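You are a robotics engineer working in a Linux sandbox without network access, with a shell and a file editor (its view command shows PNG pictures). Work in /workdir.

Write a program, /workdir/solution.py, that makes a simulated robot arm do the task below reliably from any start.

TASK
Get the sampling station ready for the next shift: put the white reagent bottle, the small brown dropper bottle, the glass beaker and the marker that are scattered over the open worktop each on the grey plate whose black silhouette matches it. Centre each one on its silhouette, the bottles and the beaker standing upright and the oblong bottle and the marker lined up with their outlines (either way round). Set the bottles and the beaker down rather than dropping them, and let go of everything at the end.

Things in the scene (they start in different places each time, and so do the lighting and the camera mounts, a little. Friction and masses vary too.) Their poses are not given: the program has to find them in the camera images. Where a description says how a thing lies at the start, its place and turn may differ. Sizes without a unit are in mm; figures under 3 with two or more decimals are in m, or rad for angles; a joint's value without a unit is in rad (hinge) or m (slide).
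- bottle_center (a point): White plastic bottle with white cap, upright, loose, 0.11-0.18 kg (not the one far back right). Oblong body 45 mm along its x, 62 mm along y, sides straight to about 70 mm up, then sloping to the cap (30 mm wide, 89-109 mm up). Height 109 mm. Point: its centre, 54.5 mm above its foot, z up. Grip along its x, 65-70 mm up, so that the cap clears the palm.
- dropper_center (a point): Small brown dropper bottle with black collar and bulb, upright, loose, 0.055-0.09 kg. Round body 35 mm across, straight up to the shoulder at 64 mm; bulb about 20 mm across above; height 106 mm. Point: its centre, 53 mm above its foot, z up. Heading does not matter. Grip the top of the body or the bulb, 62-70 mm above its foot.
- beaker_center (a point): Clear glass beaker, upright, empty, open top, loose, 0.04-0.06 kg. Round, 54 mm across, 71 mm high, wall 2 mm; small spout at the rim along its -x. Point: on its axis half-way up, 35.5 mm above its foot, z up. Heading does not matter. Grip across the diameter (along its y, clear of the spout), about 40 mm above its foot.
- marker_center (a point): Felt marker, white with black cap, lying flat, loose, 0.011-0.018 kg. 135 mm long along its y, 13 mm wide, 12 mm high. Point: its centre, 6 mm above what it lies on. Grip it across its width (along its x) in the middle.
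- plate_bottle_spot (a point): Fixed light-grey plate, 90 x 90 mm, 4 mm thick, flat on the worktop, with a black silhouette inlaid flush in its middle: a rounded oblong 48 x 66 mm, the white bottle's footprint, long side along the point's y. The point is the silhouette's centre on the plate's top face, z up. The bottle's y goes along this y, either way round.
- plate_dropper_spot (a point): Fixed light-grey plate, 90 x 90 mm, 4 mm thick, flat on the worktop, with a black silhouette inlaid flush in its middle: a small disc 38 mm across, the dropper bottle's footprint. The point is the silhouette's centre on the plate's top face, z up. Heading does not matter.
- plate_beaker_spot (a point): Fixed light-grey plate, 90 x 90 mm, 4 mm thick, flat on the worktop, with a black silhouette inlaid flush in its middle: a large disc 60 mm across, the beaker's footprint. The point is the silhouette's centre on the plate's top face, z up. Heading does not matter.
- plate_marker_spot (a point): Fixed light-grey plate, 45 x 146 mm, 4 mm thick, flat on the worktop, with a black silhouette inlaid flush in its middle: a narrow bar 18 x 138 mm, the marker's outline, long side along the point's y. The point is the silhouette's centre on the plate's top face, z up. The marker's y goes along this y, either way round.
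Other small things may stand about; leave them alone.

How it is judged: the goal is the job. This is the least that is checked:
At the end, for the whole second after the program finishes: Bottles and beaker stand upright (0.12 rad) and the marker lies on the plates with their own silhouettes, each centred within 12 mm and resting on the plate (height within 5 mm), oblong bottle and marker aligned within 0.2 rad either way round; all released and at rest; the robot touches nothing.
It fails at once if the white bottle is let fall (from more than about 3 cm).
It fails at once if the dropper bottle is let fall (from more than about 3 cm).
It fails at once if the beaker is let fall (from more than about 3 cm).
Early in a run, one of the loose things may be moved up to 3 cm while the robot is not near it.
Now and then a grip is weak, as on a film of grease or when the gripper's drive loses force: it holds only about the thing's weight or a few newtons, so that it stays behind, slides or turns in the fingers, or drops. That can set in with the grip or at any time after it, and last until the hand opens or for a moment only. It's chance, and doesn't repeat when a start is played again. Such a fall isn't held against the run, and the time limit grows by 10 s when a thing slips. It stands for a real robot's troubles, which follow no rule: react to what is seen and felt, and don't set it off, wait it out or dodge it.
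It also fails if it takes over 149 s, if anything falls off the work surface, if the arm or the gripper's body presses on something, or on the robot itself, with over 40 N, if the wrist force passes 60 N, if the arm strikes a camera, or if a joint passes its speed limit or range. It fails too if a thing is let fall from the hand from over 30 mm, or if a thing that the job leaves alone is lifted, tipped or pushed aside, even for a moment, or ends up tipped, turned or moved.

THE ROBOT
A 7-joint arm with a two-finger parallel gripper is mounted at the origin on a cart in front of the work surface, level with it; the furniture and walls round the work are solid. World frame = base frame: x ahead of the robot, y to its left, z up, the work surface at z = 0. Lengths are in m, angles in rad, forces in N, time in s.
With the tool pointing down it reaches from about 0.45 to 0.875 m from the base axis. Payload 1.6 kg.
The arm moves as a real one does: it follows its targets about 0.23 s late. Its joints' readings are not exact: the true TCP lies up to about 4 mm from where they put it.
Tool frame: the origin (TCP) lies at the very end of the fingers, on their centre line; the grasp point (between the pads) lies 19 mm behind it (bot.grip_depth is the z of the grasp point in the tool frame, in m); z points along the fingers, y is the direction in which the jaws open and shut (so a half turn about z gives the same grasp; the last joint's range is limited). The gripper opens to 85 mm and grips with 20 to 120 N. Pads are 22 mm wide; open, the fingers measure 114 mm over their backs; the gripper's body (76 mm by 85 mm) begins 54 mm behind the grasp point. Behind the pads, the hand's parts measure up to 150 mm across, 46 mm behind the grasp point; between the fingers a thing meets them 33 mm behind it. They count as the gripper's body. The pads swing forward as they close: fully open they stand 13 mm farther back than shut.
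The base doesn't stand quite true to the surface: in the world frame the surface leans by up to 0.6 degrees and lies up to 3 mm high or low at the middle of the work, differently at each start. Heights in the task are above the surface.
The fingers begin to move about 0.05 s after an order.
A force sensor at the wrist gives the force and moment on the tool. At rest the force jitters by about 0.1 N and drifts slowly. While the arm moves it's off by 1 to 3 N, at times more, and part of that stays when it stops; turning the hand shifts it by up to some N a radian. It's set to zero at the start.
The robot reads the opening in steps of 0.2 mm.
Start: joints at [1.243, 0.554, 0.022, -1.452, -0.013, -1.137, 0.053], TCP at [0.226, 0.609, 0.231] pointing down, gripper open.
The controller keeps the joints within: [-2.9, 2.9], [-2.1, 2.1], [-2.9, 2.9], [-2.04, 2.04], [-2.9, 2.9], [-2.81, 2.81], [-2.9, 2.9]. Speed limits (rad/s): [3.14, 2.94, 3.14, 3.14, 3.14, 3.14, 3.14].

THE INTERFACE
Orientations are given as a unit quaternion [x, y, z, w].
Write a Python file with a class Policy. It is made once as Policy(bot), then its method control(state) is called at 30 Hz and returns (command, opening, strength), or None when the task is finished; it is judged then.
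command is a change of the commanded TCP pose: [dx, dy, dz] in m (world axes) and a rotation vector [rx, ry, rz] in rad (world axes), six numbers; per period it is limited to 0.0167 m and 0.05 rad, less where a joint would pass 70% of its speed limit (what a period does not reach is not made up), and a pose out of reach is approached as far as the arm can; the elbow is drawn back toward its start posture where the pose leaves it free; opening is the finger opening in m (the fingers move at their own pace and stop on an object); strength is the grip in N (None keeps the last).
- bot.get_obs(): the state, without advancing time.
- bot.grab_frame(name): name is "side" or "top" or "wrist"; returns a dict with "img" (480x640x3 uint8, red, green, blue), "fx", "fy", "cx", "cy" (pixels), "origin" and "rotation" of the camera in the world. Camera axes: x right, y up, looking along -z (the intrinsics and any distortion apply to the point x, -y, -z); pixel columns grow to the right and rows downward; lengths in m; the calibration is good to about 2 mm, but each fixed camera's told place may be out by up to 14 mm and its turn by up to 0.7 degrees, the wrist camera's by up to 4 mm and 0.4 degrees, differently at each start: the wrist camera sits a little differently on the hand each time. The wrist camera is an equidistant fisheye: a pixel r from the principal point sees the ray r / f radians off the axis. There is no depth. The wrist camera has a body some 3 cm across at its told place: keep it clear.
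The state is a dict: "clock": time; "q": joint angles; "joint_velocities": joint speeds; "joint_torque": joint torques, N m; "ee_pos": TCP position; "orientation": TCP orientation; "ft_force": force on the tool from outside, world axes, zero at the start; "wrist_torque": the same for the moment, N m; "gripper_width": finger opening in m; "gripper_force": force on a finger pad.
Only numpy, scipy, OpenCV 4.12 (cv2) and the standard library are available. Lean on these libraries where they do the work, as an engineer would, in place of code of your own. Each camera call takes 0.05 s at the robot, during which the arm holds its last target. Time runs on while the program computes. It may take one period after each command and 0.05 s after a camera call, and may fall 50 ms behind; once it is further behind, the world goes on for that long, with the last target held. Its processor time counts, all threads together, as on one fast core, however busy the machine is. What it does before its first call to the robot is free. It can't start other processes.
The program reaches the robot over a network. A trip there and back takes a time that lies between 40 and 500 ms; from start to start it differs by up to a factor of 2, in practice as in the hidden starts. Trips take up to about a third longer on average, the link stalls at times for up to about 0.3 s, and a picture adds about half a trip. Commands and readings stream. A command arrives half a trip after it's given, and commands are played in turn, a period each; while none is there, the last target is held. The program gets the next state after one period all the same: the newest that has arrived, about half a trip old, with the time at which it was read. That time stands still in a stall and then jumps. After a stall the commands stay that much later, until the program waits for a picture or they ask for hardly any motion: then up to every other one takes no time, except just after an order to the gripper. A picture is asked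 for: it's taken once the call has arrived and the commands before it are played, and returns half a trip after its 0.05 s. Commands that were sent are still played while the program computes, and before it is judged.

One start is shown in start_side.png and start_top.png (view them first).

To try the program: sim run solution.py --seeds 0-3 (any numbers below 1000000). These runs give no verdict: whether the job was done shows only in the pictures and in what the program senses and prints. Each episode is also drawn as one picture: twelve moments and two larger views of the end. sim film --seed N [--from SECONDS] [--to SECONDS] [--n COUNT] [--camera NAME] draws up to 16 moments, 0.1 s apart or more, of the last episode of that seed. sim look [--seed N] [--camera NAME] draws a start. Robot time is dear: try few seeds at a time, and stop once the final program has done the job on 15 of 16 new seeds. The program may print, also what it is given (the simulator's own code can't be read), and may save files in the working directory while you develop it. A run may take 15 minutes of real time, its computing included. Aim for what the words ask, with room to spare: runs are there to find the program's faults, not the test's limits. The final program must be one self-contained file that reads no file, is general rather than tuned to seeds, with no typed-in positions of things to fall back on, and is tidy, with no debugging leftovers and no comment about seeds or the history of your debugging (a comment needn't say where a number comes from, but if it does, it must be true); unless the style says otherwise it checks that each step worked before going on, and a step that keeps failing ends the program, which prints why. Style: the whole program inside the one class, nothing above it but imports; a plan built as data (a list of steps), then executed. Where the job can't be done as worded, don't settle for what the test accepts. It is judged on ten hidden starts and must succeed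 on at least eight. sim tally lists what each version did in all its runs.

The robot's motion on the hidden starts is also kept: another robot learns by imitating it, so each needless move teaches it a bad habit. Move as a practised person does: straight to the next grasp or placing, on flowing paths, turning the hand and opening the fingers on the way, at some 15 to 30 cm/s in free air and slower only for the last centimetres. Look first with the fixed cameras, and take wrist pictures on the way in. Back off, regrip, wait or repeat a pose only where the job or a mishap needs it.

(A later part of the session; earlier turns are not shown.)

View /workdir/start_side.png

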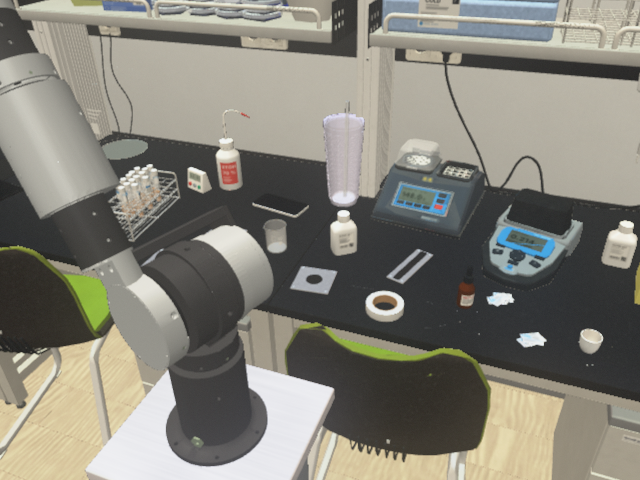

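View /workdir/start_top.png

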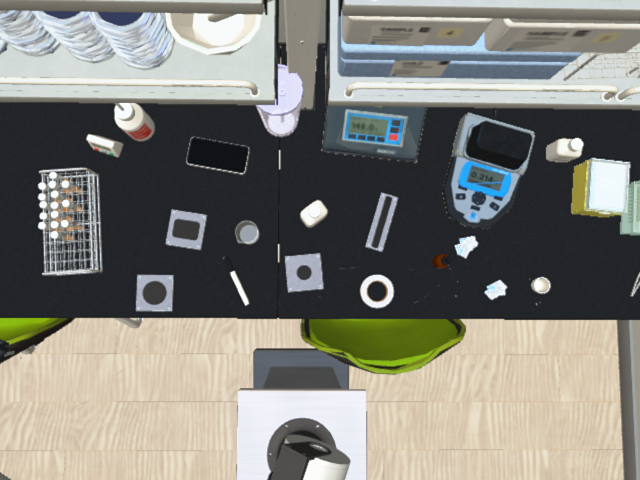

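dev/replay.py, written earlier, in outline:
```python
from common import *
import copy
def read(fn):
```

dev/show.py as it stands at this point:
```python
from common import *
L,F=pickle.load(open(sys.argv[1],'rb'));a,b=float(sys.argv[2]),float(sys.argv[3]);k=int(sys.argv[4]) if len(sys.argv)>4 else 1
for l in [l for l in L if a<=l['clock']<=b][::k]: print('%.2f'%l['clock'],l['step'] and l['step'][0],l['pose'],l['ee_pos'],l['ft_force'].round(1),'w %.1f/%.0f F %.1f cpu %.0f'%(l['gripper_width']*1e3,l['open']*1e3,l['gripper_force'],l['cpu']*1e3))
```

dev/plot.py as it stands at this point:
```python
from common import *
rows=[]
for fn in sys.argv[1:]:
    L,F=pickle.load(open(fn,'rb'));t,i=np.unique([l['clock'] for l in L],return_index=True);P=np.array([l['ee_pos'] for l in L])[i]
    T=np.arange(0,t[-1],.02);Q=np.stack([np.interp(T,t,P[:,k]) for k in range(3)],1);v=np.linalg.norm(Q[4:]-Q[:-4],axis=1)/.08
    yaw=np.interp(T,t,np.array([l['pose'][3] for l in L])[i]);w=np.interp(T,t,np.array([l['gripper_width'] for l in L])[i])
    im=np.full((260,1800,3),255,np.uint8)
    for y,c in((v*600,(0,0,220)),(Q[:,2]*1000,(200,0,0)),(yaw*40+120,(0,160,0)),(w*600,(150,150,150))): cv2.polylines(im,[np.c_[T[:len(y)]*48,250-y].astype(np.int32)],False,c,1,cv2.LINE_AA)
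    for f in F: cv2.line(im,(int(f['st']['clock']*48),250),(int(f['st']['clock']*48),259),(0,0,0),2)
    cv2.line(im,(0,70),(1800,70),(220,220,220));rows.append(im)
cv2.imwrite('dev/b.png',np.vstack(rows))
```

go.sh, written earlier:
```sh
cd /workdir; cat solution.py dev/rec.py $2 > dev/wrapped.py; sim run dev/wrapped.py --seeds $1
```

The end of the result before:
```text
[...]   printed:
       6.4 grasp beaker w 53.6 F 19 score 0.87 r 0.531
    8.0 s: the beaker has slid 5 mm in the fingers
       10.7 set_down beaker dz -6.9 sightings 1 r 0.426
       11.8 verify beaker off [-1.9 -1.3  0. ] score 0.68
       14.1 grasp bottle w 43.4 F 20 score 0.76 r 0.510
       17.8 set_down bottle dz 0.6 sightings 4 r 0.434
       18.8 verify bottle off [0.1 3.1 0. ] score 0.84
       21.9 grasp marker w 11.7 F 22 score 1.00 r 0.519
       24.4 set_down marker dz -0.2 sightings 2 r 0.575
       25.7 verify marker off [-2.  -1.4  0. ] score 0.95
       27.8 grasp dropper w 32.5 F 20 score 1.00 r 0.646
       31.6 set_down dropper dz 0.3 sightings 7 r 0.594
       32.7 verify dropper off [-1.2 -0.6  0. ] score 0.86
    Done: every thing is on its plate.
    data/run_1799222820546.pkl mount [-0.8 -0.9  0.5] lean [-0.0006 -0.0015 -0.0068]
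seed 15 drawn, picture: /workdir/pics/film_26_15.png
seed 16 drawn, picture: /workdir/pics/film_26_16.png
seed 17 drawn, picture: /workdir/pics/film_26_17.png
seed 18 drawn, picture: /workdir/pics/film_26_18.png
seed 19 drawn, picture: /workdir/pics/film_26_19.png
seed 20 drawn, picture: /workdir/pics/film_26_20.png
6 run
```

```bash
cd /workdir; cat > dev/fr4.py <<'E'
from replay import *
ims=[]
for spec in sys.argv[1:]:
  fn,a0,b0=spec.split(':');L,F=read(glob.glob('*/run*'+fn+'.pkl')[0])
  for f,g in zip(F,F[1:]+F[-1:]):
    if not f['step'] or not float(a0)<=f['st']['clock']<=float(b0): continue
    a,n=f['step'];p,v=load(f);ps=p._held_pose(v) if p.held else g['mem']['things'][n]
    q,_=load(g)
    im=cv2.resize(draw(p,v,[(n,ps)]+[(k+' plate',q._spot(k)) for k in p.plates if np.linalg.norm(q._spot(k).pos[:2]-v.origin[:2])<.3],2),(640,480),interpolation=cv2.INTER_AREA);cv2.putText(im,'%.1f %s'%(f['st']['clock'],f['step']),(5,20),0,.6,(0,255,0),2);ims.append(im)
    print(fn,f['st']['clock'],a,n,ps.pos,q._spot(n).pos,q.warp,q.lean)
cv2.imwrite('dev/a.png',tile(ims[:12],3))
E
python3 dev/fr4.py 748574:1:11 824167:16:24 820546:3:12; python3 dev/show.py data/run*820546.pkl 8.6 10.9 3;python3 dev/show.py data/run*748574.pkl 7.6 9.9 4; python3 dev/plot.py data/run*
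```

View /workdir/dev/a.png

View /workdir/dev/b.png

```text
748574 1.9583 approach beaker [0.3798 0.3102 0.    ] [ 0.4087 -0.2966  0.004 ] [0. 0. 0. 0.] [0. 0. 0.]
748574 3.5417 grasp beaker [0.3798 0.3102 0.    ] [ 0.4087 -0.2966  0.004 ] [0. 0. 0. 0.] [0. 0. 0.]
748574 7.0083 carry beaker [ 0.4583 -0.2022  0.1352] [ 0.4087 -0.2966  0.004 ] [0. 0. 0. 0.] [0. 0. 0.]
748574 10.7 verify beaker [ 0.4107 -0.2924  0.004 ] [ 0.421  -0.3055  0.004 ] [ 0.0118 -0.0085  0.0006  0.0002] [0. 0. 0.]
824167 16.2583 approach beaker [ 0.3473 -0.3073 -0.001 ] [ 0.6354 -0.0053  0.0032] [-0.0138 -0.0159 -0.0035 -0.0015] [-0.0008  0.0001  0.0007]
824167 17.7417 grasp beaker [ 0.3473 -0.3073 -0.001 ] [ 0.6354 -0.0053  0.0032] [-0.0138 -0.0159 -0.0035 -0.0015] [-0.0008  0.0001  0.0007]
824167 20.275 carry beaker [ 0.5796 -0.069   0.1395] [ 0.6355 -0.005   0.0031] [-0.0137 -0.0157 -0.0031 -0.0019] [-0.0014  0.0047  0.0026]
824167 22.7833 verify beaker [ 0.641  -0.0003  0.0031] [ 0.6355 -0.005   0.0031] [-0.0137 -0.0157 -0.0031 -0.0019] [-0.0014  0.0047  0.0026]
824167 23.275 approach beaker [0.6411 0.0006 0.0031] [ 0.6355 -0.005   0.0031] [-0.0137 -0.0157 -0.0032 -0.0019] [-0.0014  0.0047  0.0026]
820546 3.625 approach beaker [ 0.5288 -0.0482 -0.0012] [0.3937 0.1622 0.0023] [-0.      0.0114 -0.0001 -0.0009] [-0.0014 -0.0015 -0.003 ]
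820546 6.2167 grasp beaker [ 0.5288 -0.0482 -0.0012] [0.3937 0.1622 0.0023] [-0.      0.0114 -0.0001 -0.0009] [-0.0014 -0.0015 -0.003 ]
820546 7.95 carry beaker [0.4558 0.0871 0.0555] [0.3937 0.1622 0.0025] [-0.0006  0.0134  0.0034 -0.0026] [-0.0011 -0.0015 -0.0036]
820546 11.7333 verify beaker [0.3915 0.1616 0.0028] [0.3934 0.1629 0.0028] [-0.0012  0.0139  0.0005 -0.0038] [-0.0007 -0.0022 -0.0054]
8.62 set_down [ 0.3943  0.1622  0.0375 -0.0939  0.    ] [0.3958 0.1623 0.0654] [-0.1  0.4 -0.1] w 53.6/0 F 21.2 cpu 0
8.71 set_down [ 0.3943  0.1622  0.0373 -0.0939  0.    ] [0.3946 0.1632 0.056 ] [ 0.5 -0.2 -1. ] w 53.6/0 F 21.2 cpu 0
8.82 set_down [ 0.3943  0.1622  0.0373 -0.0939  0.    ] [0.3937 0.1631 0.046 ] [ 0.  -0.3 -0.8] w 53.6/0 F 21.2 cpu 0
8.93 set_down [ 0.3943  0.1622  0.0371 -0.0939  0.    ] [0.3938 0.163  0.0409] [-0.  -0.1 -0.6] w 53.6/0 F 21.2 cpu 0
9.03 set_down [ 0.3943  0.1622  0.0364 -0.0939  0.    ] [0.3941 0.1631 0.0393] [ 0.5 -0.2 -0.4] w 53.6/0 F 21.2 cpu 1
9.12 set_down [ 0.3943  0.1622  0.0357 -0.0939  0.    ] [0.3943 0.1632 0.0386] [ 0.6 -0.2 -0.6] w 53.6/0 F 21.2 cpu 1
9.22 set_down [ 0.3943  0.1622  0.035  -0.0939  0.    ] [0.3943 0.1632 0.0379] [ 0.5  0.1 -0.4] w 53.6/0 F 21.2 cpu 0
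9.32 set_down [ 0.3943  0.1622  0.0343 -0.0939  0.    ] [0.3942 0.1631 0.037 ] [ 0.4  0.  -0.2] w 53.6/0 F 21.2 cpu 1
9.43 set_down [ 0.3943  0.1622  0.0336 -0.0939  0.    ] [0.3942 0.1628 0.0361] [ 0.7 -0.1 -0. ] w 53.6/0 F 21.2 cpu 0
9.53 set_down [ 0.3943  0.1622  0.0329 -0.0939  0.    ] [0.3943 0.1625 0.0353] [ 0.6 -0.1 -0.1] w 53.6/0 F 21.2 cpu 0
9.62 set_down [ 0.3943  0.1622  0.0322 -0.0939  0.    ] [0.3943 0.1623 0.0346] [ 0.7 -0.1 -0.3] w 53.6/0 F 21.2 cpu 0
9.72 set_down [ 0.3943  0.1622  0.0315 -0.0939  0.    ] [0.3943 0.1622 0.0339] [ 0.7 -0.2 -0.2] w 53.6/0 F 21.2 cpu 0
9.82 set_down [ 0.3943  0.1622  0.0308 -0.0939  0.    ] [0.3943 0.1622 0.0331] [ 0.5  0.  -0.4] w 53.6/0 F 21.2 cpu 0
9.92 set_down [ 0.3943  0.1622  0.0301 -0.0939  0.    ] [0.3943 0.1622 0.0324] [ 0.6 -0.2 -0.1] w 53.6/0 F 21.2 cpu 0
10.02 set_down [ 0.3943  0.1622  0.0294 -0.0939  0.    ] [0.3943 0.1622 0.0317] [ 0.5 -0.1 -0.4] w 53.6/0 F 21.2 cpu 0
10.12 set_down [ 0.3943  0.1622  0.0287 -0.0939  0.    ] [0.3943 0.1621 0.031 ] [ 0.4 -0.4 -0.5] w 53.6/0 F 21.2 cpu 0
10.22 set_down [ 0.3943  0.1622  0.028  -0.0939  0.    ] [0.3944 0.1621 0.0303] [ 0.7 -0.1 -0.4] w 53.6/0 F 21.2 cpu 0
10.32 set_down [ 0.3943  0.1622  0.0273 -0.0939  0.    ] [0.3944 0.1621 0.0296] [ 0.6 -0.2 -0.5] w 53.6/0 F 21.2 cpu 0
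10.42 set_down [ 0.3943  0.1622  0.0266 -0.0939  0.    ] [0.3944 0.1621 0.029 ] [ 0.4 -0.1 -0.1] w 53.6/0 F 21.2 cpu 1
10.51 set_down [ 0.3943  0.1622  0.0259 -0.0939  0.    ] [0.3944 0.162  0.0283] [ 0.5 -0.2 -0.6] w 53.6/0 F 21.2 cpu 1
10.62 set_down [ 0.3943  0.1622  0.0252 -0.0939  0.    ] [0.3944 0.162  0.0276] [ 0.5 -0.1 -0.5] w 53.6/0 F 21.2 cpu 1
10.72 release [ 0.3943  0.1622  0.0274 -0.0939  0.    ] [0.3944 0.162  0.0269] [0.  0.2 4.2] w 53.6/85 F 21.3 cpu 0
10.82 release [ 0.3943  0.1622  0.0274 -0.0939  0.    ] [0.3945 0.162  0.0268] [-2.2  0.6 20.1] w 53.6/85 F 21.7 cpu 0
7.61 set_down [ 0.4089 -0.296   0.0815  1.2151  0.    ] [ 0.4124 -0.2925  0.1441] [-0.8 -0.2  0.3] w 53.8/0 F 11.4 cpu 0
7.73 set_down [ 0.4089 -0.296   0.0543  1.2151  0.    ] [ 0.4105 -0.295   0.1225] [-0.9 -0.4 -0.7] w 53.8/0 F 11.4 cpu 1
7.87 set_down [ 0.4089 -0.296   0.0365  1.2151  0.    ] [ 0.4099 -0.296   0.0956] [ 1.1 -0.2 -1.5] w 53.8/0 F 11.4 cpu 0
8.01 set_down [ 0.4089 -0.296   0.0314  1.2151  0.    ] [ 0.4094 -0.2961  0.0669] [ 0.1 -0.9 -0.9] w 53.8/0 F 11.4 cpu 0
8.13 set_down [ 0.4089 -0.296   0.0312  1.2151  0.    ] [ 0.4086 -0.2959  0.0472] [ 0.9 -0.2 -1.1] w 53.8/0 F 11.4 cpu 0
8.28 set_down [ 0.4089 -0.296   0.0312  1.2151  0.    ] [ 0.4086 -0.2957  0.0364] [ 0.2  0.1 -0.6] w 53.8/0 F 11.4 cpu 0
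8.41 set_down [ 0.4089 -0.296   0.0302  1.2151  0.    ] [ 0.4093 -0.2959  0.034 ] [ 0.2  0.  -0.7] w 53.8/0 F 11.4 cpu 0
8.47 set_down [ 0.4089 -0.296   0.0298  1.2151  0.    ] [ 0.4095 -0.2959  0.0337] [-0.3  0.3 -0.3] w 53.8/0 F 11.4 cpu 0
8.68 set_down [ 0.4089 -0.296   0.0288  1.2151  0.    ] [ 0.4095 -0.2957  0.0321] [-0.1  0.2 -0.4] w 53.8/0 F 11.4 cpu 0
8.80 set_down [ 0.4089 -0.296   0.0279  1.2151  0.    ] [ 0.4093 -0.2956  0.0311] [-0.   0.3 -0.4] w 53.8/0 F 11.4 cpu 0
8.93 set_down [ 0.4089 -0.296   0.027   1.2151  0.    ] [ 0.4092 -0.2956  0.0303] [-0.1  0.1 -0.4] w 53.8/0 F 11.4 cpu 0
9.07 set_down [ 0.4089 -0.296   0.026   1.2151  0.    ] [ 0.4092 -0.2956  0.0293] [ 0.3 -0.2 -0.3] w 53.8/0 F 11.4 cpu 0
9.20 set_down [ 0.4089 -0.296   0.0251  1.2151  0.    ] [ 0.4091 -0.2956  0.0284] [ 0.   0.5 -0.4] w 53.8/0 F 11.4 cpu 0
9.34 set_down [ 0.4089 -0.296   0.0242  1.2151  0.    ] [ 0.4092 -0.2956  0.0274] [ 0.1  0.2 -0.2] w 53.8/0 F 11.4 cpu 0
9.47 set_down [ 0.4089 -0.296   0.0232  1.2151  0.    ] [ 0.4091 -0.2956  0.0264] [-0.1  0.1 -0.2] w 53.8/0 F 11.4 cpu 0
9.61 release [ 0.4089 -0.296   0.026   1.2151  0.    ] [ 0.4091 -0.2956  0.0255] [-0.2 -0.  -0. ] w 53.8/85 F 11.4 cpu 0
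9.74 release [ 0.4089 -0.296   0.026   1.2151  0.    ] [ 0.4093 -0.2957  0.0247] [-0.  -0.   0.5] w 53.8/85 F 10.0 cpu 0
9.88 verify [ 0.4089 -0.296   0.0272  1.2151  0.    ] [ 0.4091 -0.2956  0.0244] [ 0.2 -0.2 -0. ] w 71.4/85 F 0.0 cpu 0
```

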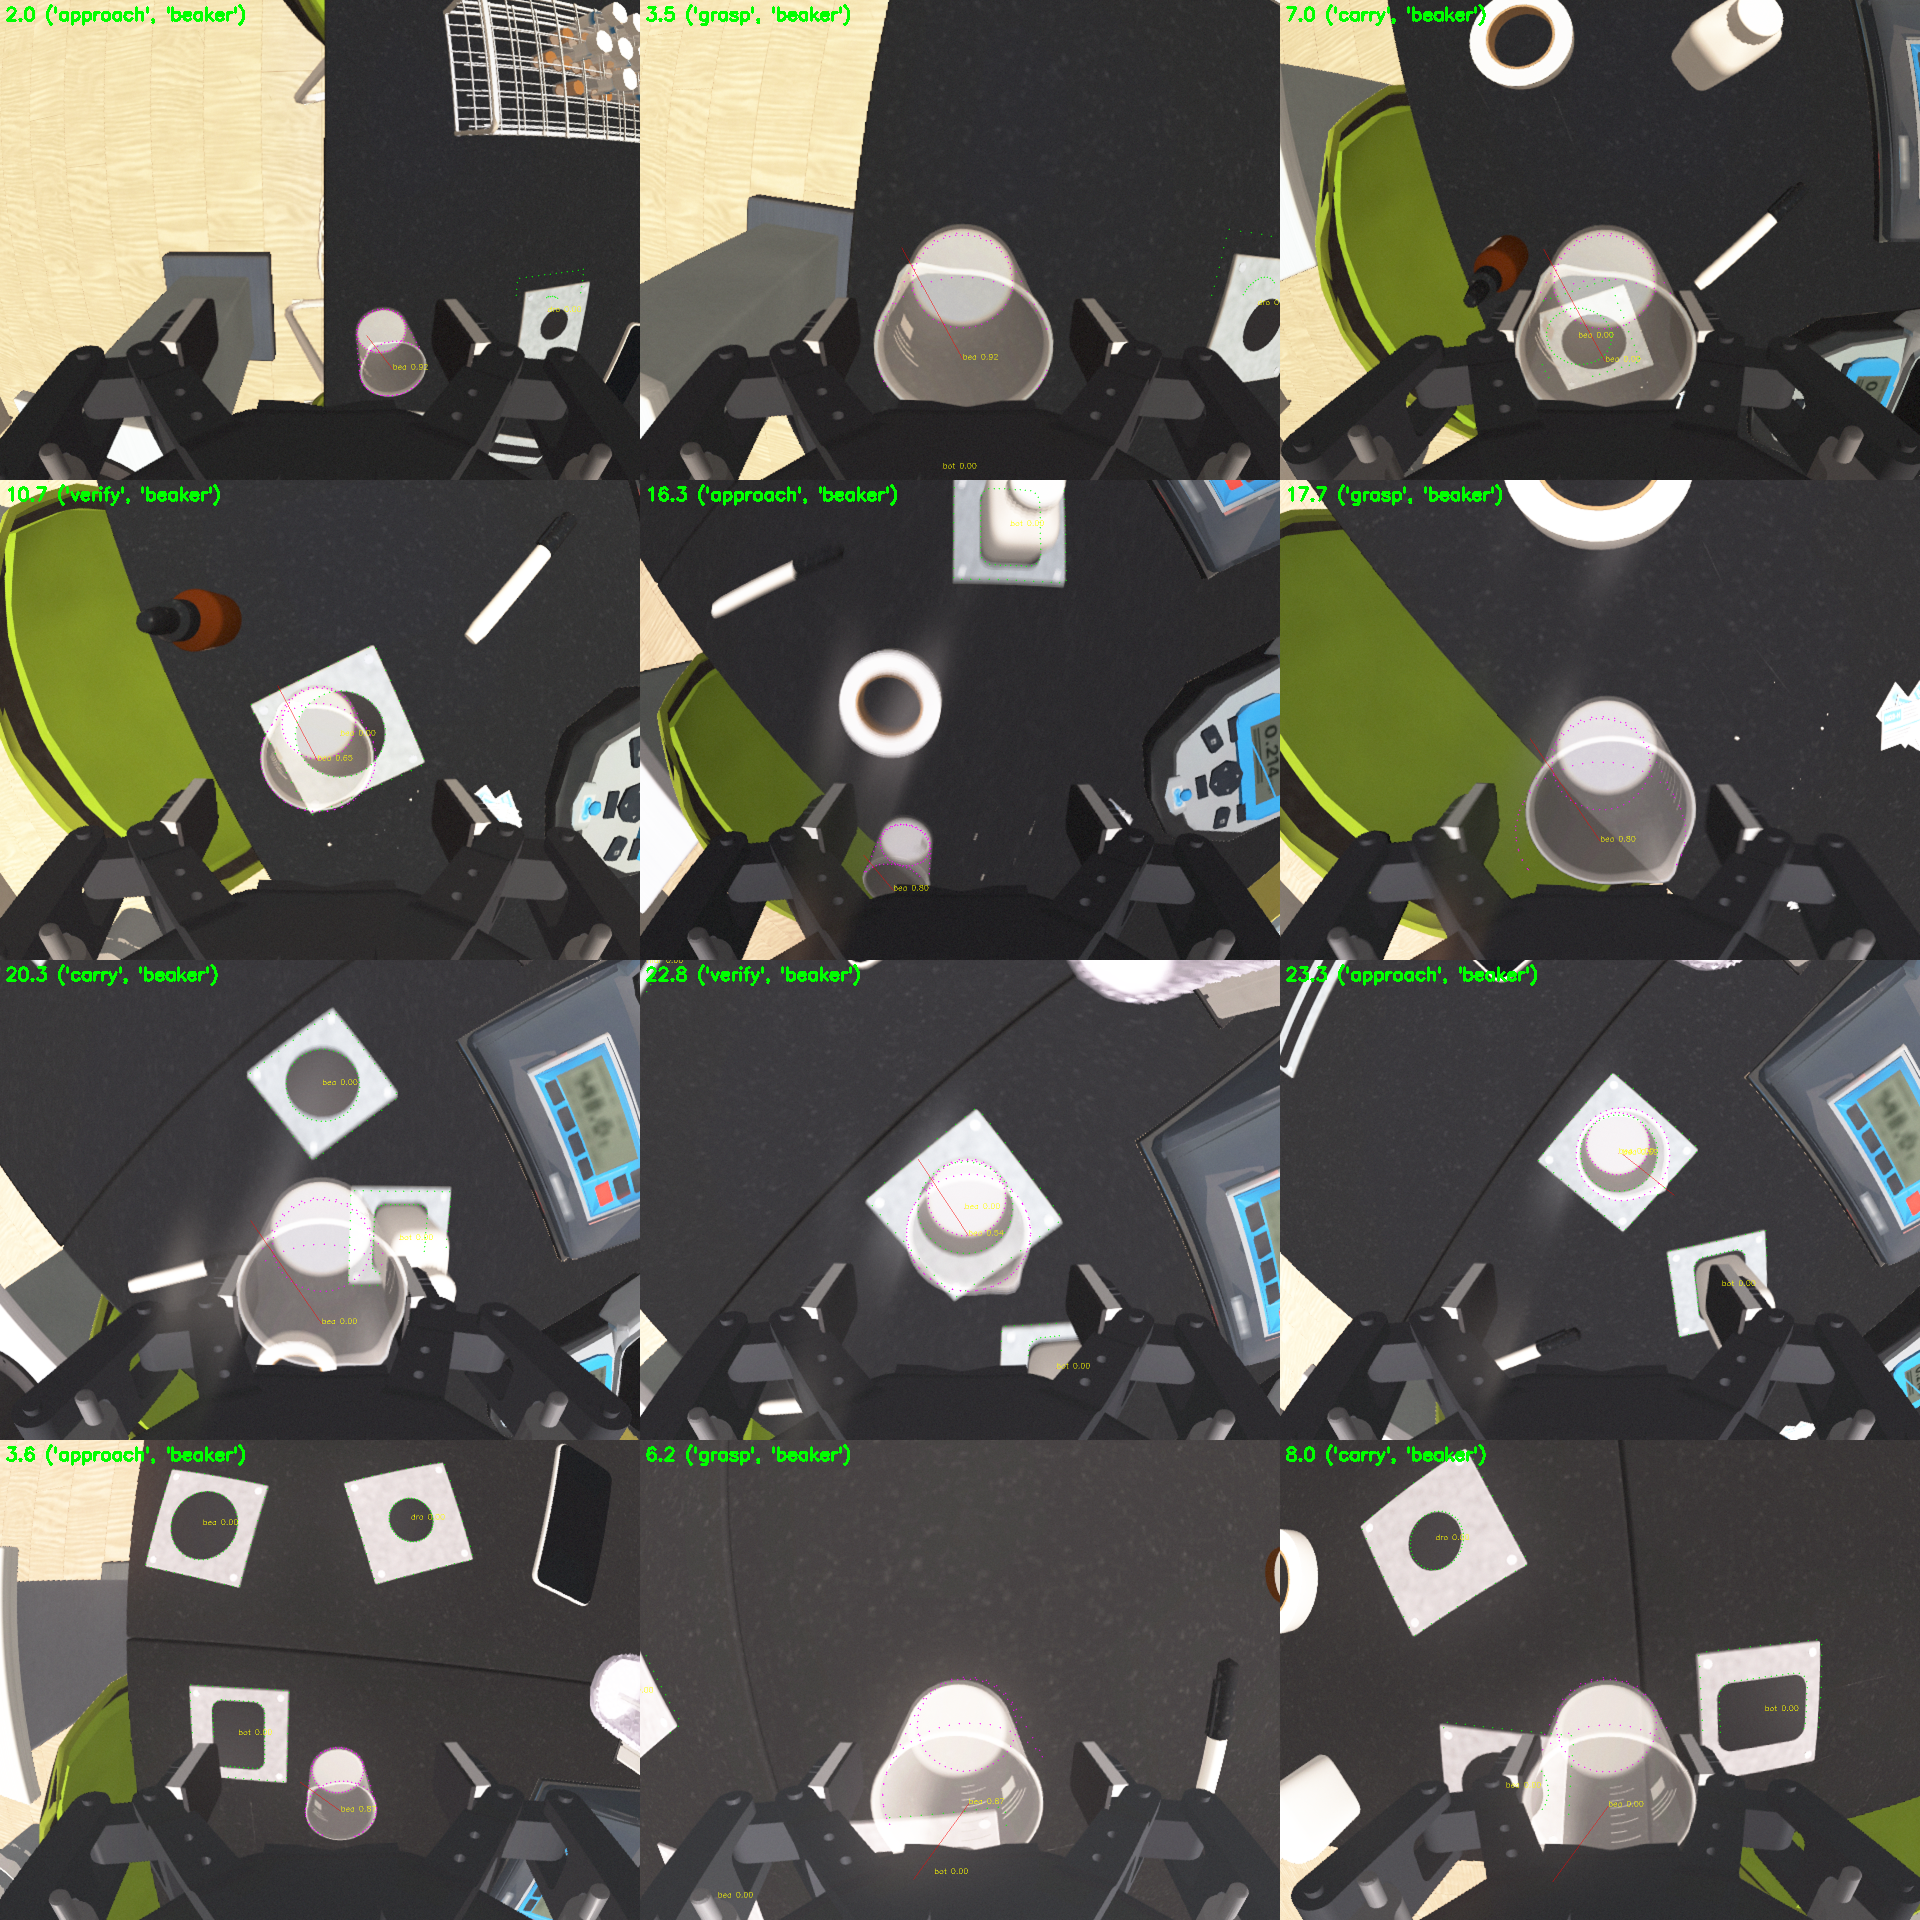

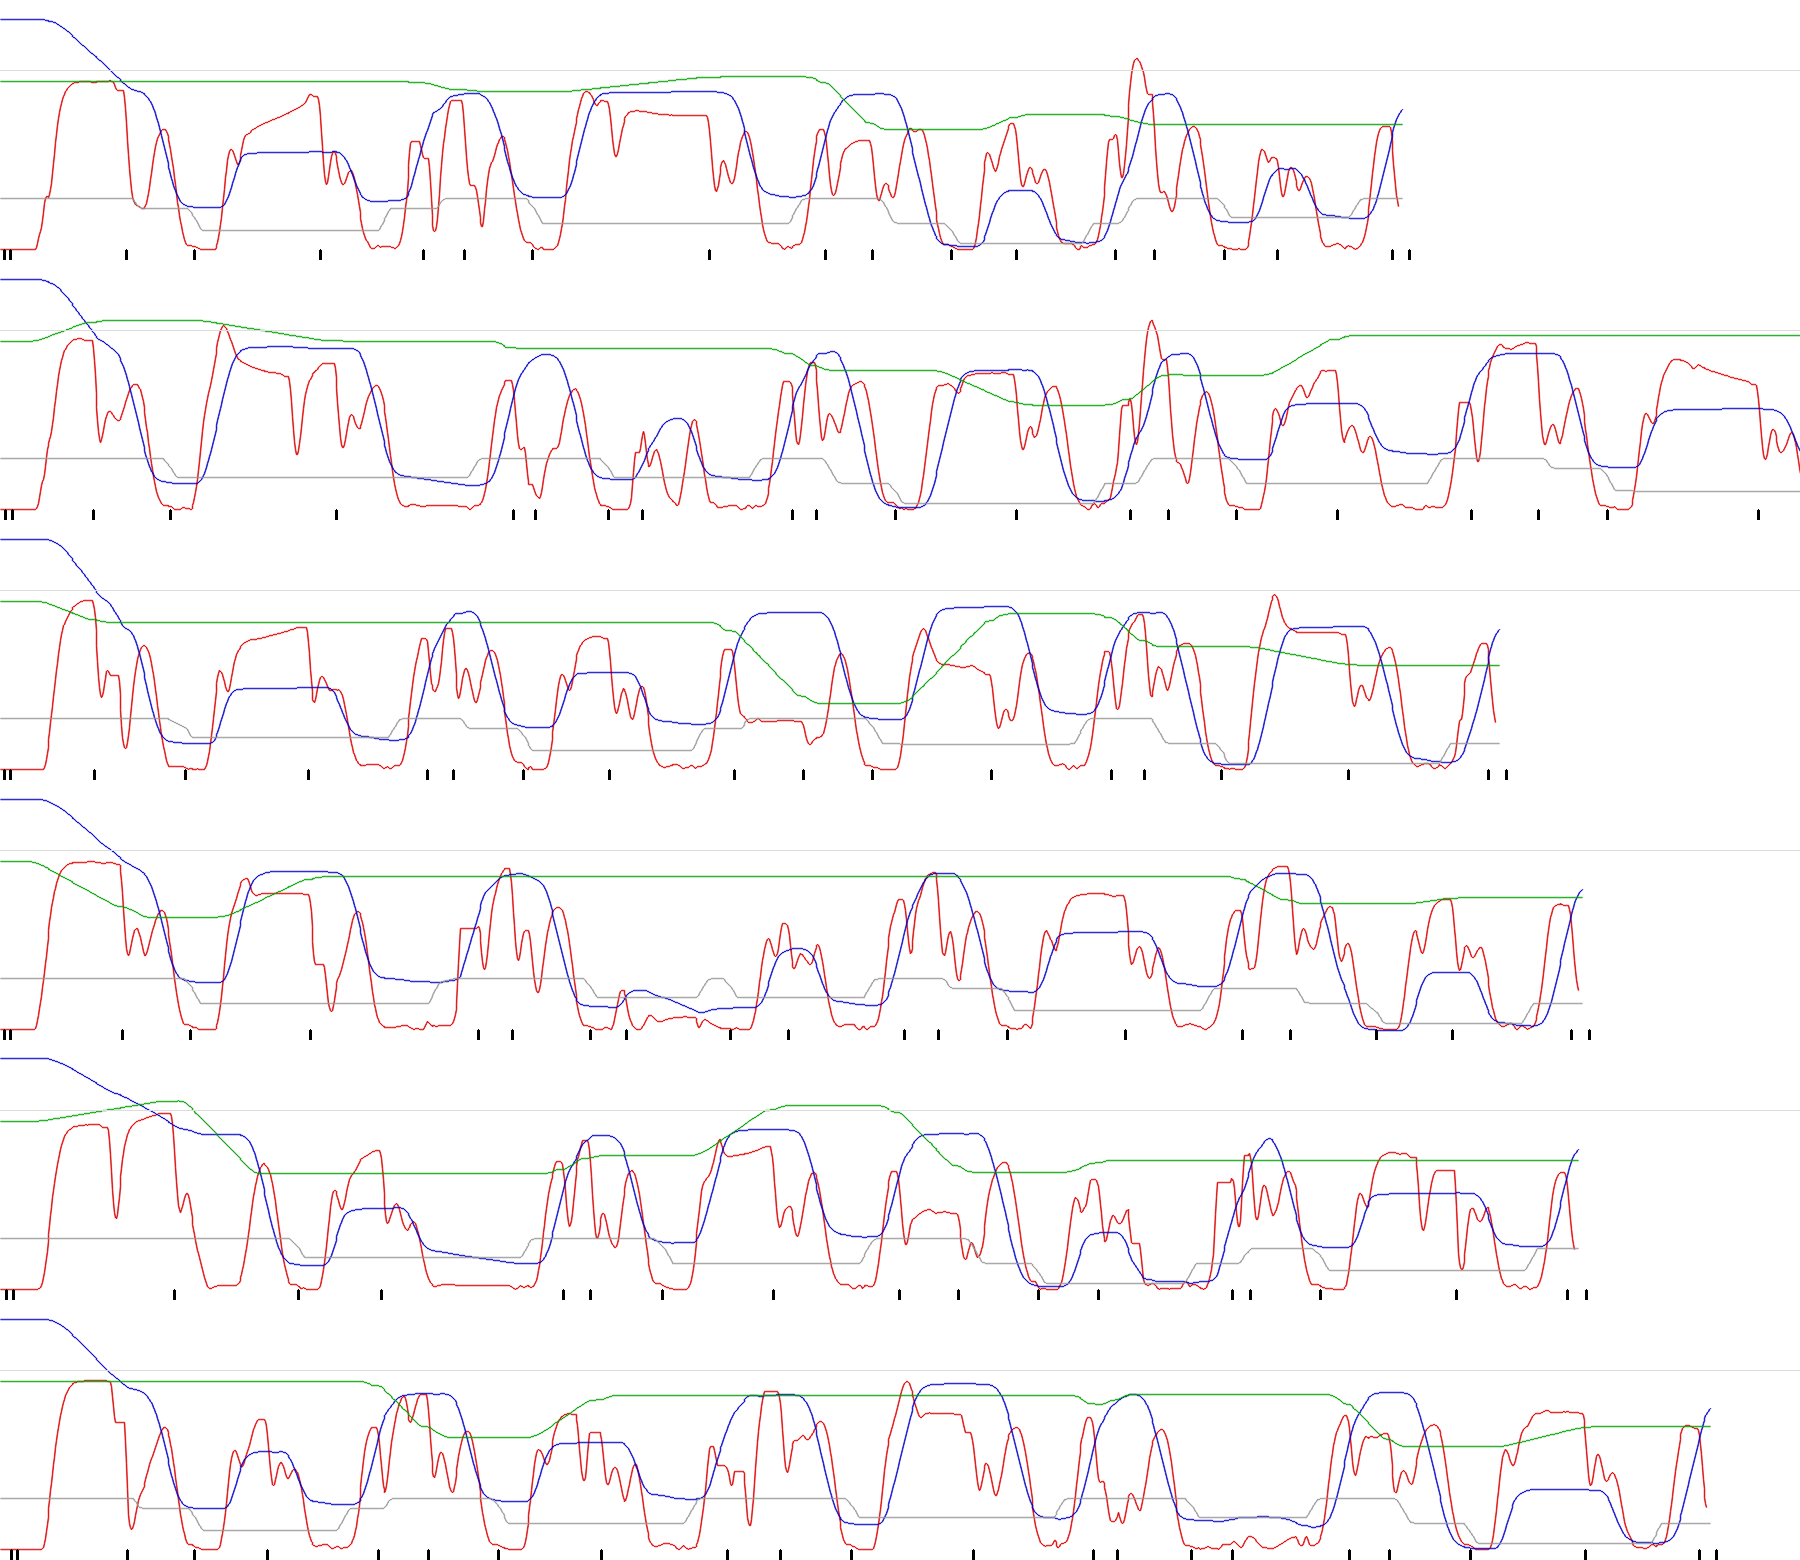

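```bash
cd /workdir && wc -l solution.py && sed -n 1,420p solution.py
```

```bash
cd /workdir && sed -n 420,800p solution.py
```

```bash
cd /workdir && sed -n 800,1250p solution.py
```

```bash
cd /workdir && cat dev/go.sh dev/rec.py dev/t_all.py dev/replay.py dev/fr4.py; sim tally; ls data old
```

```text
1199 solution.py
import itertools
import time
from collections import deque
from types import SimpleNamespace

import cv2
import numpy as np
from scipy.optimize import least_squares
from scipy.spatial.transform import Rotation


class Policy:
    """Puts the bottle, the dropper, the beaker and the marker on their plates.

    The top camera finds everything roughly. From that a plan is built, as a list of steps,
    and executed by a generator that yields once per control period. Wrist pictures taken on
    the way refine each target. A move is a sum of smooth, overlapping strokes. A step that
    goes wrong raises Mishap, and the steps that put it right are spliced into the plan.

    A hand pose is [x, y, z, yaw, pitch]: the TCP, the heading of the tool's x axis and a tilt
    about the jaw axis. A thing's own frame has its origin at the centre of its foot.
    """

    class Mishap(Exception):
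        """A step did not do what it should; remedy lists the actions to take instead."""

        def __init__(self, why, remedy=("recover",)):
            super().__init__(why)
            self.remedy = remedy

    RATE = 30
    GRIP_FORCE = 20.0
    WEAK_GRIP = 5.0             # pad force below which the grip counts as failing
    FULL_OPENING = 0.085
    GRIP_DEPTH = 0.0187         # grasp point behind the TCP
    PLATE_HEIGHT = 0.004
    LOOK_HEIGHT = 0.155         # TCP height of the empty hand in transit
    SEARCH_HEIGHT = 0.21        # TCP height from which a dropped thing is looked for
    CARRY_GAP = 0.055           # between a carried thing and the worktop
    TRAVEL_SPEED = 0.28
    CARRY_SPEED = 0.23
    LIFT_SPEED = 0.22
    TOUCH_SPEED = 0.007
    TURN_SPEED = 1.25
    SHOULDER = (0.0, 0.0, 0.281)
    WRIST_LENGTH = 0.3085       # from the wrist's centre to the TCP
    EASY_REACH = 0.52           # nearer to the base than this the elbow has to swing out
    WRIST_ROOM = (0.67, 0.62)   # x and |y| limits that keep the wrist off shelves and apparatus
    MAX_MISHAPS = 5             # recoveries allowed for each thing
    WORKTOP = ((0.34, 0.71), (-0.48, 0.50))          # x and y limits of the open worktop
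    FINGER_FACET = (0.011, 0.0433, -0.0574)          # bright facet behind an open pad, tool frame

    # width: between the jaws; grip: TCP height at the grasp; opening: on the way in;
    # oblong: its heading matters; bulk: spheres (x, y, z, radius) that stand in for it;
    # lying: (roll about its axis, height of its axis, width) for each way it can lie toppled;
    # waist: where along its axis it is gripped then.
    THINGS = {
        "bottle": dict(width=0.044, grip=0.049, opening=0.085, oblong=True,
                       bulk=((0, 0, 0.034, 0.034), (0, 0, 0.055, 0.034), (0, 0, 0.093, 0.016)),
                       lying=((0.0, 0.022, 0.061), (np.pi / 2, 0.031, 0.044)), waist=0.055),
        "dropper": dict(width=0.033, grip=0.041, opening=0.070, oblong=False,
                        bulk=((0, 0, 0.018, 0.018), (0, 0, 0.047, 0.018), (0, 0, 0.072, 0.012),
                              (0, 0, 0.095, 0.011)),
                        lying=((0.0, 0.0175, 0.035),), waist=0.040),
        "beaker": dict(width=0.054, grip=0.025, opening=0.085, oblong=False,
                       bulk=((0, 0, 0.030, 0.030), (0, 0, 0.047, 0.034)),
                       lying=((0.0, 0.027, 0.054),), waist=0.045),
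        "marker": dict(width=0.012, grip=0.002, opening=0.045, oblong=True,
                       bulk=((0, -0.06, 0.006, 0.007), (0, 0, 0.006, 0.007), (0, 0.06, 0.006, 0.007)),
                       lying=(), waist=None),
    }
    # Boxes (low corner, high corner) in the tool frame: open fingers, links, body, camera.
    HAND = (((-0.013, -0.057, -0.040), (0.013, 0.057, 0.0)),
            ((-0.020, -0.075, -0.110), (0.020, 0.075, -0.035)),
            ((-0.040, -0.045, -0.300), (0.040, 0.045, -0.070)),
            ((0.045, -0.020, -0.165), (0.085, 0.020, -0.125)))

    FETCH = ("approach", "grasp", "carry", "set_down", "release", "verify")
    REGRIP = ("put_back", "release", "reach") + FETCH[1:]

    def __init__(self, bot):
        cv2.setNumThreads(1)
        self.models = self._build_models()
        self.bot = bot
        self.state = bot.get_obs()
        tool = Rotation.from_quat(self.state["orientation"]).as_matrix()
        self.pose = np.r_[self.state["ee_pos"], self._heading(tool), 0.0]     # as commanded
        self.recent = deque([self.pose] * 6, maxlen=6)   # the arm is near the oldest of these
        self.queue = np.zeros((0, 5))                    # pose increments still to be sent
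        self.opening = self.FULL_OPENING
        self.mount = None                # wrist camera in the tool frame
        self.things = {}                 # name -> pose on the worktop
        self.plates = {}                 # name -> pose in the top picture and wrist sightings
        self.warp = np.zeros(4)          # top camera's error: shift x, shift y, turn, scale
        self.lean = np.zeros(3)          # worktop: height, slope along x, slope along y
        self.touches = []                # (offset, rise) of the worktop, felt from pick to place
        self.held = None                 # the thing in the hand, in the tool frame
        self.period_start = time.process_time()
        self.plan = []                   # steps still to do
        self.bound_for = None            # the thing that the move under way leads to
        self.script = self._run()

    def control(self, state):
        self.state, self.period_start = state, time.process_time()
        if next(self.script, "finished") == "finished":
            return None
        before = self.pose
        if len(self.queue):
            self.pose, self.queue = before + self.queue[0], self.queue[1:]
        self.recent.append(self.pose)
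        turn = Rotation.from_matrix(self._tool_axes(self.pose) @ self._tool_axes(before).T)
        return np.r_[self.pose[:3] - before[:3], turn.as_rotvec()], self.opening, self.GRIP_FORCE

    def _breathe(self):
        """Lets a command out during a long computation, so that the arm keeps moving."""
        if len(self.queue) and time.process_time() - self.period_start > 0.018:
            yield

    # ------------------------------------------------------------------ plan

    def _run(self):
        try:
            yield from self._survey()
            self.plan = self._build_plan()
            yield from self._execute()
            print("Done: every thing is on its plate.")
        except self.Mishap as mishap:
            print(f"Stopped: {mishap}")
        yield from self._drain()

    def _build_plan(self):
        """The plan: a list of (action, thing) steps."""
        crowding = {}
        order = min(itertools.permutations(self.THINGS), key=lambda o: self._order_cost(o, crowding))
        return ([(action, name) for name in order for action in self.FETCH]
                + [("inspect", order[0])])

    def _order_cost(self, order, crowding):
        """Empty travel plus how crowded the hand is at each end (kept in crowding for reuse)."""
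        here, total = self.pose[:2], 0.0
        for i, name in enumerate(order):
            thing, spot = self.things[name], self._spot(name)
            key = (name, frozenset(order[:i]))
            if key not in crowding:
                scene = {other: self._spot(other) if other in order[:i] else pose
                         for other, pose in self.things.items()}
                crowding[key] = sum(self._crowding(self._upright_grasps(name, at), name, scene).min()
                                    for at in (thing, spot))
            total += np.linalg.norm(thing.pos[:2] - here) + crowding[key]
            here = spot.pos[:2]
        return total

    def _execute(self):
        """Runs the steps in turn. A step may return further actions, which are done next."""
        mishaps = dict.fromkeys(self.THINGS, 0)
        while self.plan:
            action, name = self.plan.pop(0)
            try:
                further = yield from getattr(self, f"_{action}")(name)
            except self.Mishap as mishap:
                self._brake()
                mishaps[name] += 1
                print(f"{self.state['clock']:.1f} s, {action} {name}: {mishap}")
                if mishaps[name] > self.MAX_MISHAPS:
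                    raise self.Mishap(f"the {name} keeps failing: {mishap}") from None
                further = mishap.remedy
                self.plan = [step for step in self.plan if step[1] != name or step[0] == "inspect"]
            self.plan = [(action, name) for action in further or ()] + self.plan

    # ----------------------------------------------------------------- steps

    def _survey(self):
        """Finds the plates and the things in the top picture."""
        self._calibrate_wrist_camera()
        view = self._picture("top")
        taken = []
        for name in [f"{name} plate" for name in self.THINGS] + list(self.THINGS):
            found = yield from self._find(view, name, np.transpose(self.WORKTOP), taken)
            if found is None:
                raise self.Mishap(f"the top camera does not show the {name}")
            taken.append(found.pos[:2])
            if name in self.THINGS:
                found.from_top = True
                self.things[name] = found
            else:
                self.plates[name.split()[0]] = SimpleNamespace(top=found, sightings=[])

    def _set_off(self, name):
        """Starts the empty hand on its way to a thing."""
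        yaw = self._grasp_pose(name)[3]
        self._travel(np.r_[self._middle(name)[:2], self.LOOK_HEIGHT, yaw, 0.0], name)
        self.bound_for = name

    def _approach(self, name):
        """Flies to the thing, looks at it on the way in and comes down around it."""
        if self.bound_for != name:
            self._set_off(name)
        thing, self.bound_for = self.things[name], None
        self.opening = max(self.opening, self.THINGS[name]["opening"])
        yield from self._until_in_view(name, 14)
        view = self._picture("wrist")
        yield from self._sight_plates(view)
        for other, pose in self.things.items():
            if other == name or (pose.from_top and np.linalg.norm(pose.pos - thing.pos) < 0.15):
                found = yield from self._find_again(view, other)
                if found and (other == name or found.shown > 0.8):
                    self.things[other] = found
        if self.things[name] is thing:
            raise self.Mishap("it is not where it was expected")
        yield from self._reach(name)

    def _reach(self, name):
        """Brings the open fingers round the thing."""
        goal = self._grasp_pose(name)
        self.opening = self.THINGS[name]["opening"]
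        self._descend(goal, name)
        resting = self.state["ft_force"]
        for _ in range(len(self.queue) + 2 * self.RATE):
            yield
            if np.linalg.norm(self.state["ft_force"] - resting) > 12:
                raise self.Mishap("the hand ran into something")
            if len(self.queue) < 3 and np.linalg.norm(self.state["ee_pos"] - goal[:3]) < 0.005:
                return
        raise self.Mishap("the hand did not get there")

    def _grasp(self, name):
        """Closes the jaws. A picture taken meanwhile shows how the thing looks when held well."""
        thing = self.things[name]
        wide, self.opening = self.opening, 0.0
        yield from self._wait(2)
        view = self._picture("wrist")
        view.gap = self._grip_width(name)
        seen = self._fit_held(view, name, thing, (7, 4, 3))
        for _ in range(self.RATE):
            yield
            if self.state["gripper_width"] < wide - 0.005:
                break
        yield from self._jaws_settle()
        width = self.state["gripper_width"]
        if abs(width - self._grip_width(name)) > 0.006:
            raise self.Mishap(f"the jaws closed to {width * 1000:.0f} mm")
        hand = np.r_[self.state["ee_pos"], self.pose[3:]]
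        axes = self._tool_axes(hand)
        self.held = SimpleNamespace(
            pos=axes.T @ (thing.pos - hand[:3]) * [1, 0, 1], rot=axes.T @ thing.rot, width=width,
            bias=axes.T @ (seen.pos - thing.pos) * [1, 0, 1], score=seen.score,
            hang=hand[2] - self._surface(hand[:2]), taken_at=hand, slid=0.0)
        self._check_grip()

    def _carry(self, name):
        """Lifts the thing and brings it over its plate, looking at both on the way in."""
        self._travel(self._place_pose(name), name)
        while len(self.queue) > 14:
            yield
            self._check_grip()
        view = self._picture("wrist")
        yield from self._measure_held(view, name)
        yield from self._sight_plates(view, name)

    def _set_down(self, name):
        goal = self._place_pose(name)
        felt = yield from self._lower(goal, name)
        error = self.state["ee_pos"][2] - goal[2]
        if felt and not self.held.slid and abs(goal[4]) < 0.05 and abs(error) < 0.006:
            source = self.held.taken_at[:2]
            self.touches.append((goal[:2] - source, self._surface(goal[:2]) - self._surface(source) + error))
            self._update_frame()

    def _put_back(self, name):
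        yield from self._lower(self.held.taken_at + [0, 0, self.held.slid, 0, 0], name)

    def _lower(self, goal, name):
        """Lowers the held thing until it is down; returns whether the touch was felt. A weak or
        slippery grip passes on next to no force, so going past the expected height counts too."""
        self._descend(goal + [0, 0, 0.0005 + min(self.held.slid, 0.003), 0, 0], name)
        lowest = goal[2] - 0.005 - self.held.slid / 2
        forces, clock = deque(maxlen=8), None
        for _ in range(len(self.queue) + 6 * self.RATE):
            yield
            z, force = self.state["ee_pos"][2], self.state["ft_force"][2]
            near = z < goal[2] + 0.006
            if not near:
                self._check_grip(early=False)
            forces.append(force)
            felt = force - np.median(forces) > (1.6 if near else 5.0)
            if felt or z < lowest:
                self.queue = np.array([[0, 0, z + 0.0005 - self.pose[2], 0, 0]])
                return felt
            pace = 1 if self.state["gripper_force"] > self.WEAK_GRIP else 3
            if not len(self.queue) and self.state["clock"] != clock and z - self.pose[2] < 0.005 * pace:
                self.queue = np.array([[0, 0, -pace * self.TOUCH_SPEED / self.RATE, 0, 0]])
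            clock = self.state["clock"]
        raise self.Mishap("it did not come down")

    def _release(self, name):
        axes = self._tool_axes(self.pose)
        thing = self._placement(self.state["ee_pos"] + axes @ self.held.pos, axes @ self.held.rot)
        if not self._is_toppled(thing):
            thing.pos[2], thing.rot = self._ground(thing.pos[:2]), self._about_z(self._heading(thing.rot))
        self.things[name] = thing
        free = self.held.width + 0.006
        self.opening, self.held = self.THINGS[name]["opening"], None
        for _ in range(2 * self.RATE):
            yield
            if self.state["gripper_width"] > free:
                return
        raise self.Mishap("the jaws did not open")

    def _verify(self, name):
        """Leaves the thing, and checks while rising from it that it sits on its silhouette."""
        start = self.pose
        if abs(start[4]) < 0.3 and self.plan[0][0] == "approach":
            self._set_off(self.plan[0][1])
        else:
            self._travel(np.r_[start[:2], self.LOOK_HEIGHT, start[3], 0.0], name)
        while len(self.queue) and (abs(start[4]) > 0.3 or (self.pose[2] < self.LOOK_HEIGHT - 0.015
                                                           and np.linalg.norm((self.pose - start)[:2]) < 0.025)):
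            yield
        view = self._picture("wrist")
        yield from self._sight_plates(view)
        found = yield from self._confirm(view, name)
        if found is None:
            raise self.Mishap("it is not where it was let go")
        self.things[name] = found
        if not self._is_placed(name):
            raise self.Mishap("it is not yet on its silhouette", self.FETCH)

    def _inspect(self, name):
        """A last look from above at the first thing placed, which may have been shifted since."""
        yield from self._drain()
        view, thing = self._picture("top"), self.things[name]
        if (yield from self._confirm(view, name, 0.004)) is None:
            found = yield from self._find(view, name, self._square(thing.pos, 0.045), self._taken(name),
                                          over_plates=True)
            if found and found.score > 0.75 and np.linalg.norm(found.pos - thing.pos) > 0.009:
                self.things[name] = found
                raise self.Mishap("it has been shifted", self.FETCH)

    def _recover(self, name):
        """Works out where the thing now is, and returns the actions that finish its job."""
        if self.held:
            yield from self._drain()
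            yield from self._jaws_settle()
            if self.state["gripper_width"] > 0.004:
                yield from self._measure_held(self._picture("wrist"), name)
            if self.state["gripper_width"] > 0.004:
                self.held.width = self.state["gripper_width"]
                if np.linalg.norm(self.pose[:2] - self._place_pose(name)[:2]) < 0.015:
                    return self.FETCH[3:]
                if np.linalg.norm(self.pose[:2] - self.held.taken_at[:2]) < 0.04:
                    return self.REGRIP
                return self.FETCH[2:]
            self.things[name] = self._placement(np.r_[self.state["ee_pos"][:2], 0.0], np.eye(3))
            self.held = None
        else:
            self.opening = self.FULL_OPENING
            yield from self._wait(8)
        yield from self._search(name)
        return () if self._is_placed(name) else self.FETCH

    def _search(self, name):
        """Finds a lost thing, standing or toppled: first from the hand, then from above."""
        last, yaw = self._middle(name)[:2], self._future()[-1, 3]
        behind = last - 0.025 * np.array([np.cos(yaw), np.sin(yaw)])
        behind *= max(1.0, 0.44 / np.linalg.norm(behind))
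        aside = np.array([0.45, last[1] - 0.4 * np.sign(last[1])])
        for camera, xy, turn, area in (
                ("wrist", behind, yaw, self._square(last, 0.2)),
                ("top", aside, np.arctan2(aside[1], aside[0]), np.transpose(self.WORKTOP))):
            self._travel(np.r_[xy, self.SEARCH_HEIGHT, turn, 0.0], name)
            yield from self._wait(12)
            self.opening = self.FULL_OPENING
            yield from self._drain()
            yield from self._wait(6)
            area = np.clip(area, *np.transpose(self.WORKTOP))
            found = yield from self._find(self._picture(camera), name, area, self._taken(name),
                                          toppled=True, over_plates=True)
            if found and found.score > 0.6:
                self.things[name] = found
                return
        raise self.Mishap("it cannot be found")

    # ---------------------------------------------------------------- checks

    def _check_grip(self, early=True):
        """A failing grip is given up only while the thing is still over where it came from."""
        if self.state["gripper_width"] < self.held.width - 0.004:
            raise self.Mishap("it is slipping from the fingers")
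        if (early and self.state["gripper_force"] < self.WEAK_GRIP
                and np.linalg.norm(self.pose[:2] - self.held.taken_at[:2]) < 0.015):
            raise self.Mishap("the grip is weak")

    def _jaws_settle(self):
        readings = deque(maxlen=3)
        for _ in range(2 * self.RATE):
            readings.append((self.state["clock"], self.state["gripper_width"]))
            elapsed, closed = np.subtract(readings[-1], readings[0])
            if elapsed > 0.05 and abs(closed) < 0.0005:
                return
            yield

    def _is_placed(self, name):
        thing, spot = self.things[name], self._spot(name)
        askew = abs(np.sin(self._heading(thing.rot) - self._heading(spot.rot)))
        return (not self._is_toppled(thing) and np.linalg.norm((thing.pos - spot.pos)[:2]) < 0.007
                and not (self.THINGS[name]["oblong"] and askew > 0.13))

    @staticmethod
    def _is_toppled(pose):
        return pose.rot[2, 2] < 0.5

    # ------------------------------------------------------- grasps and places

    def _middle(self, name):
        thing = self.things[name]
        return thing.pos + self.models[name].middle * thing.rot[:, 2]

    def _taken(self, name):
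        return [self._middle(other)[:2] for other in self.things if other != name]
```

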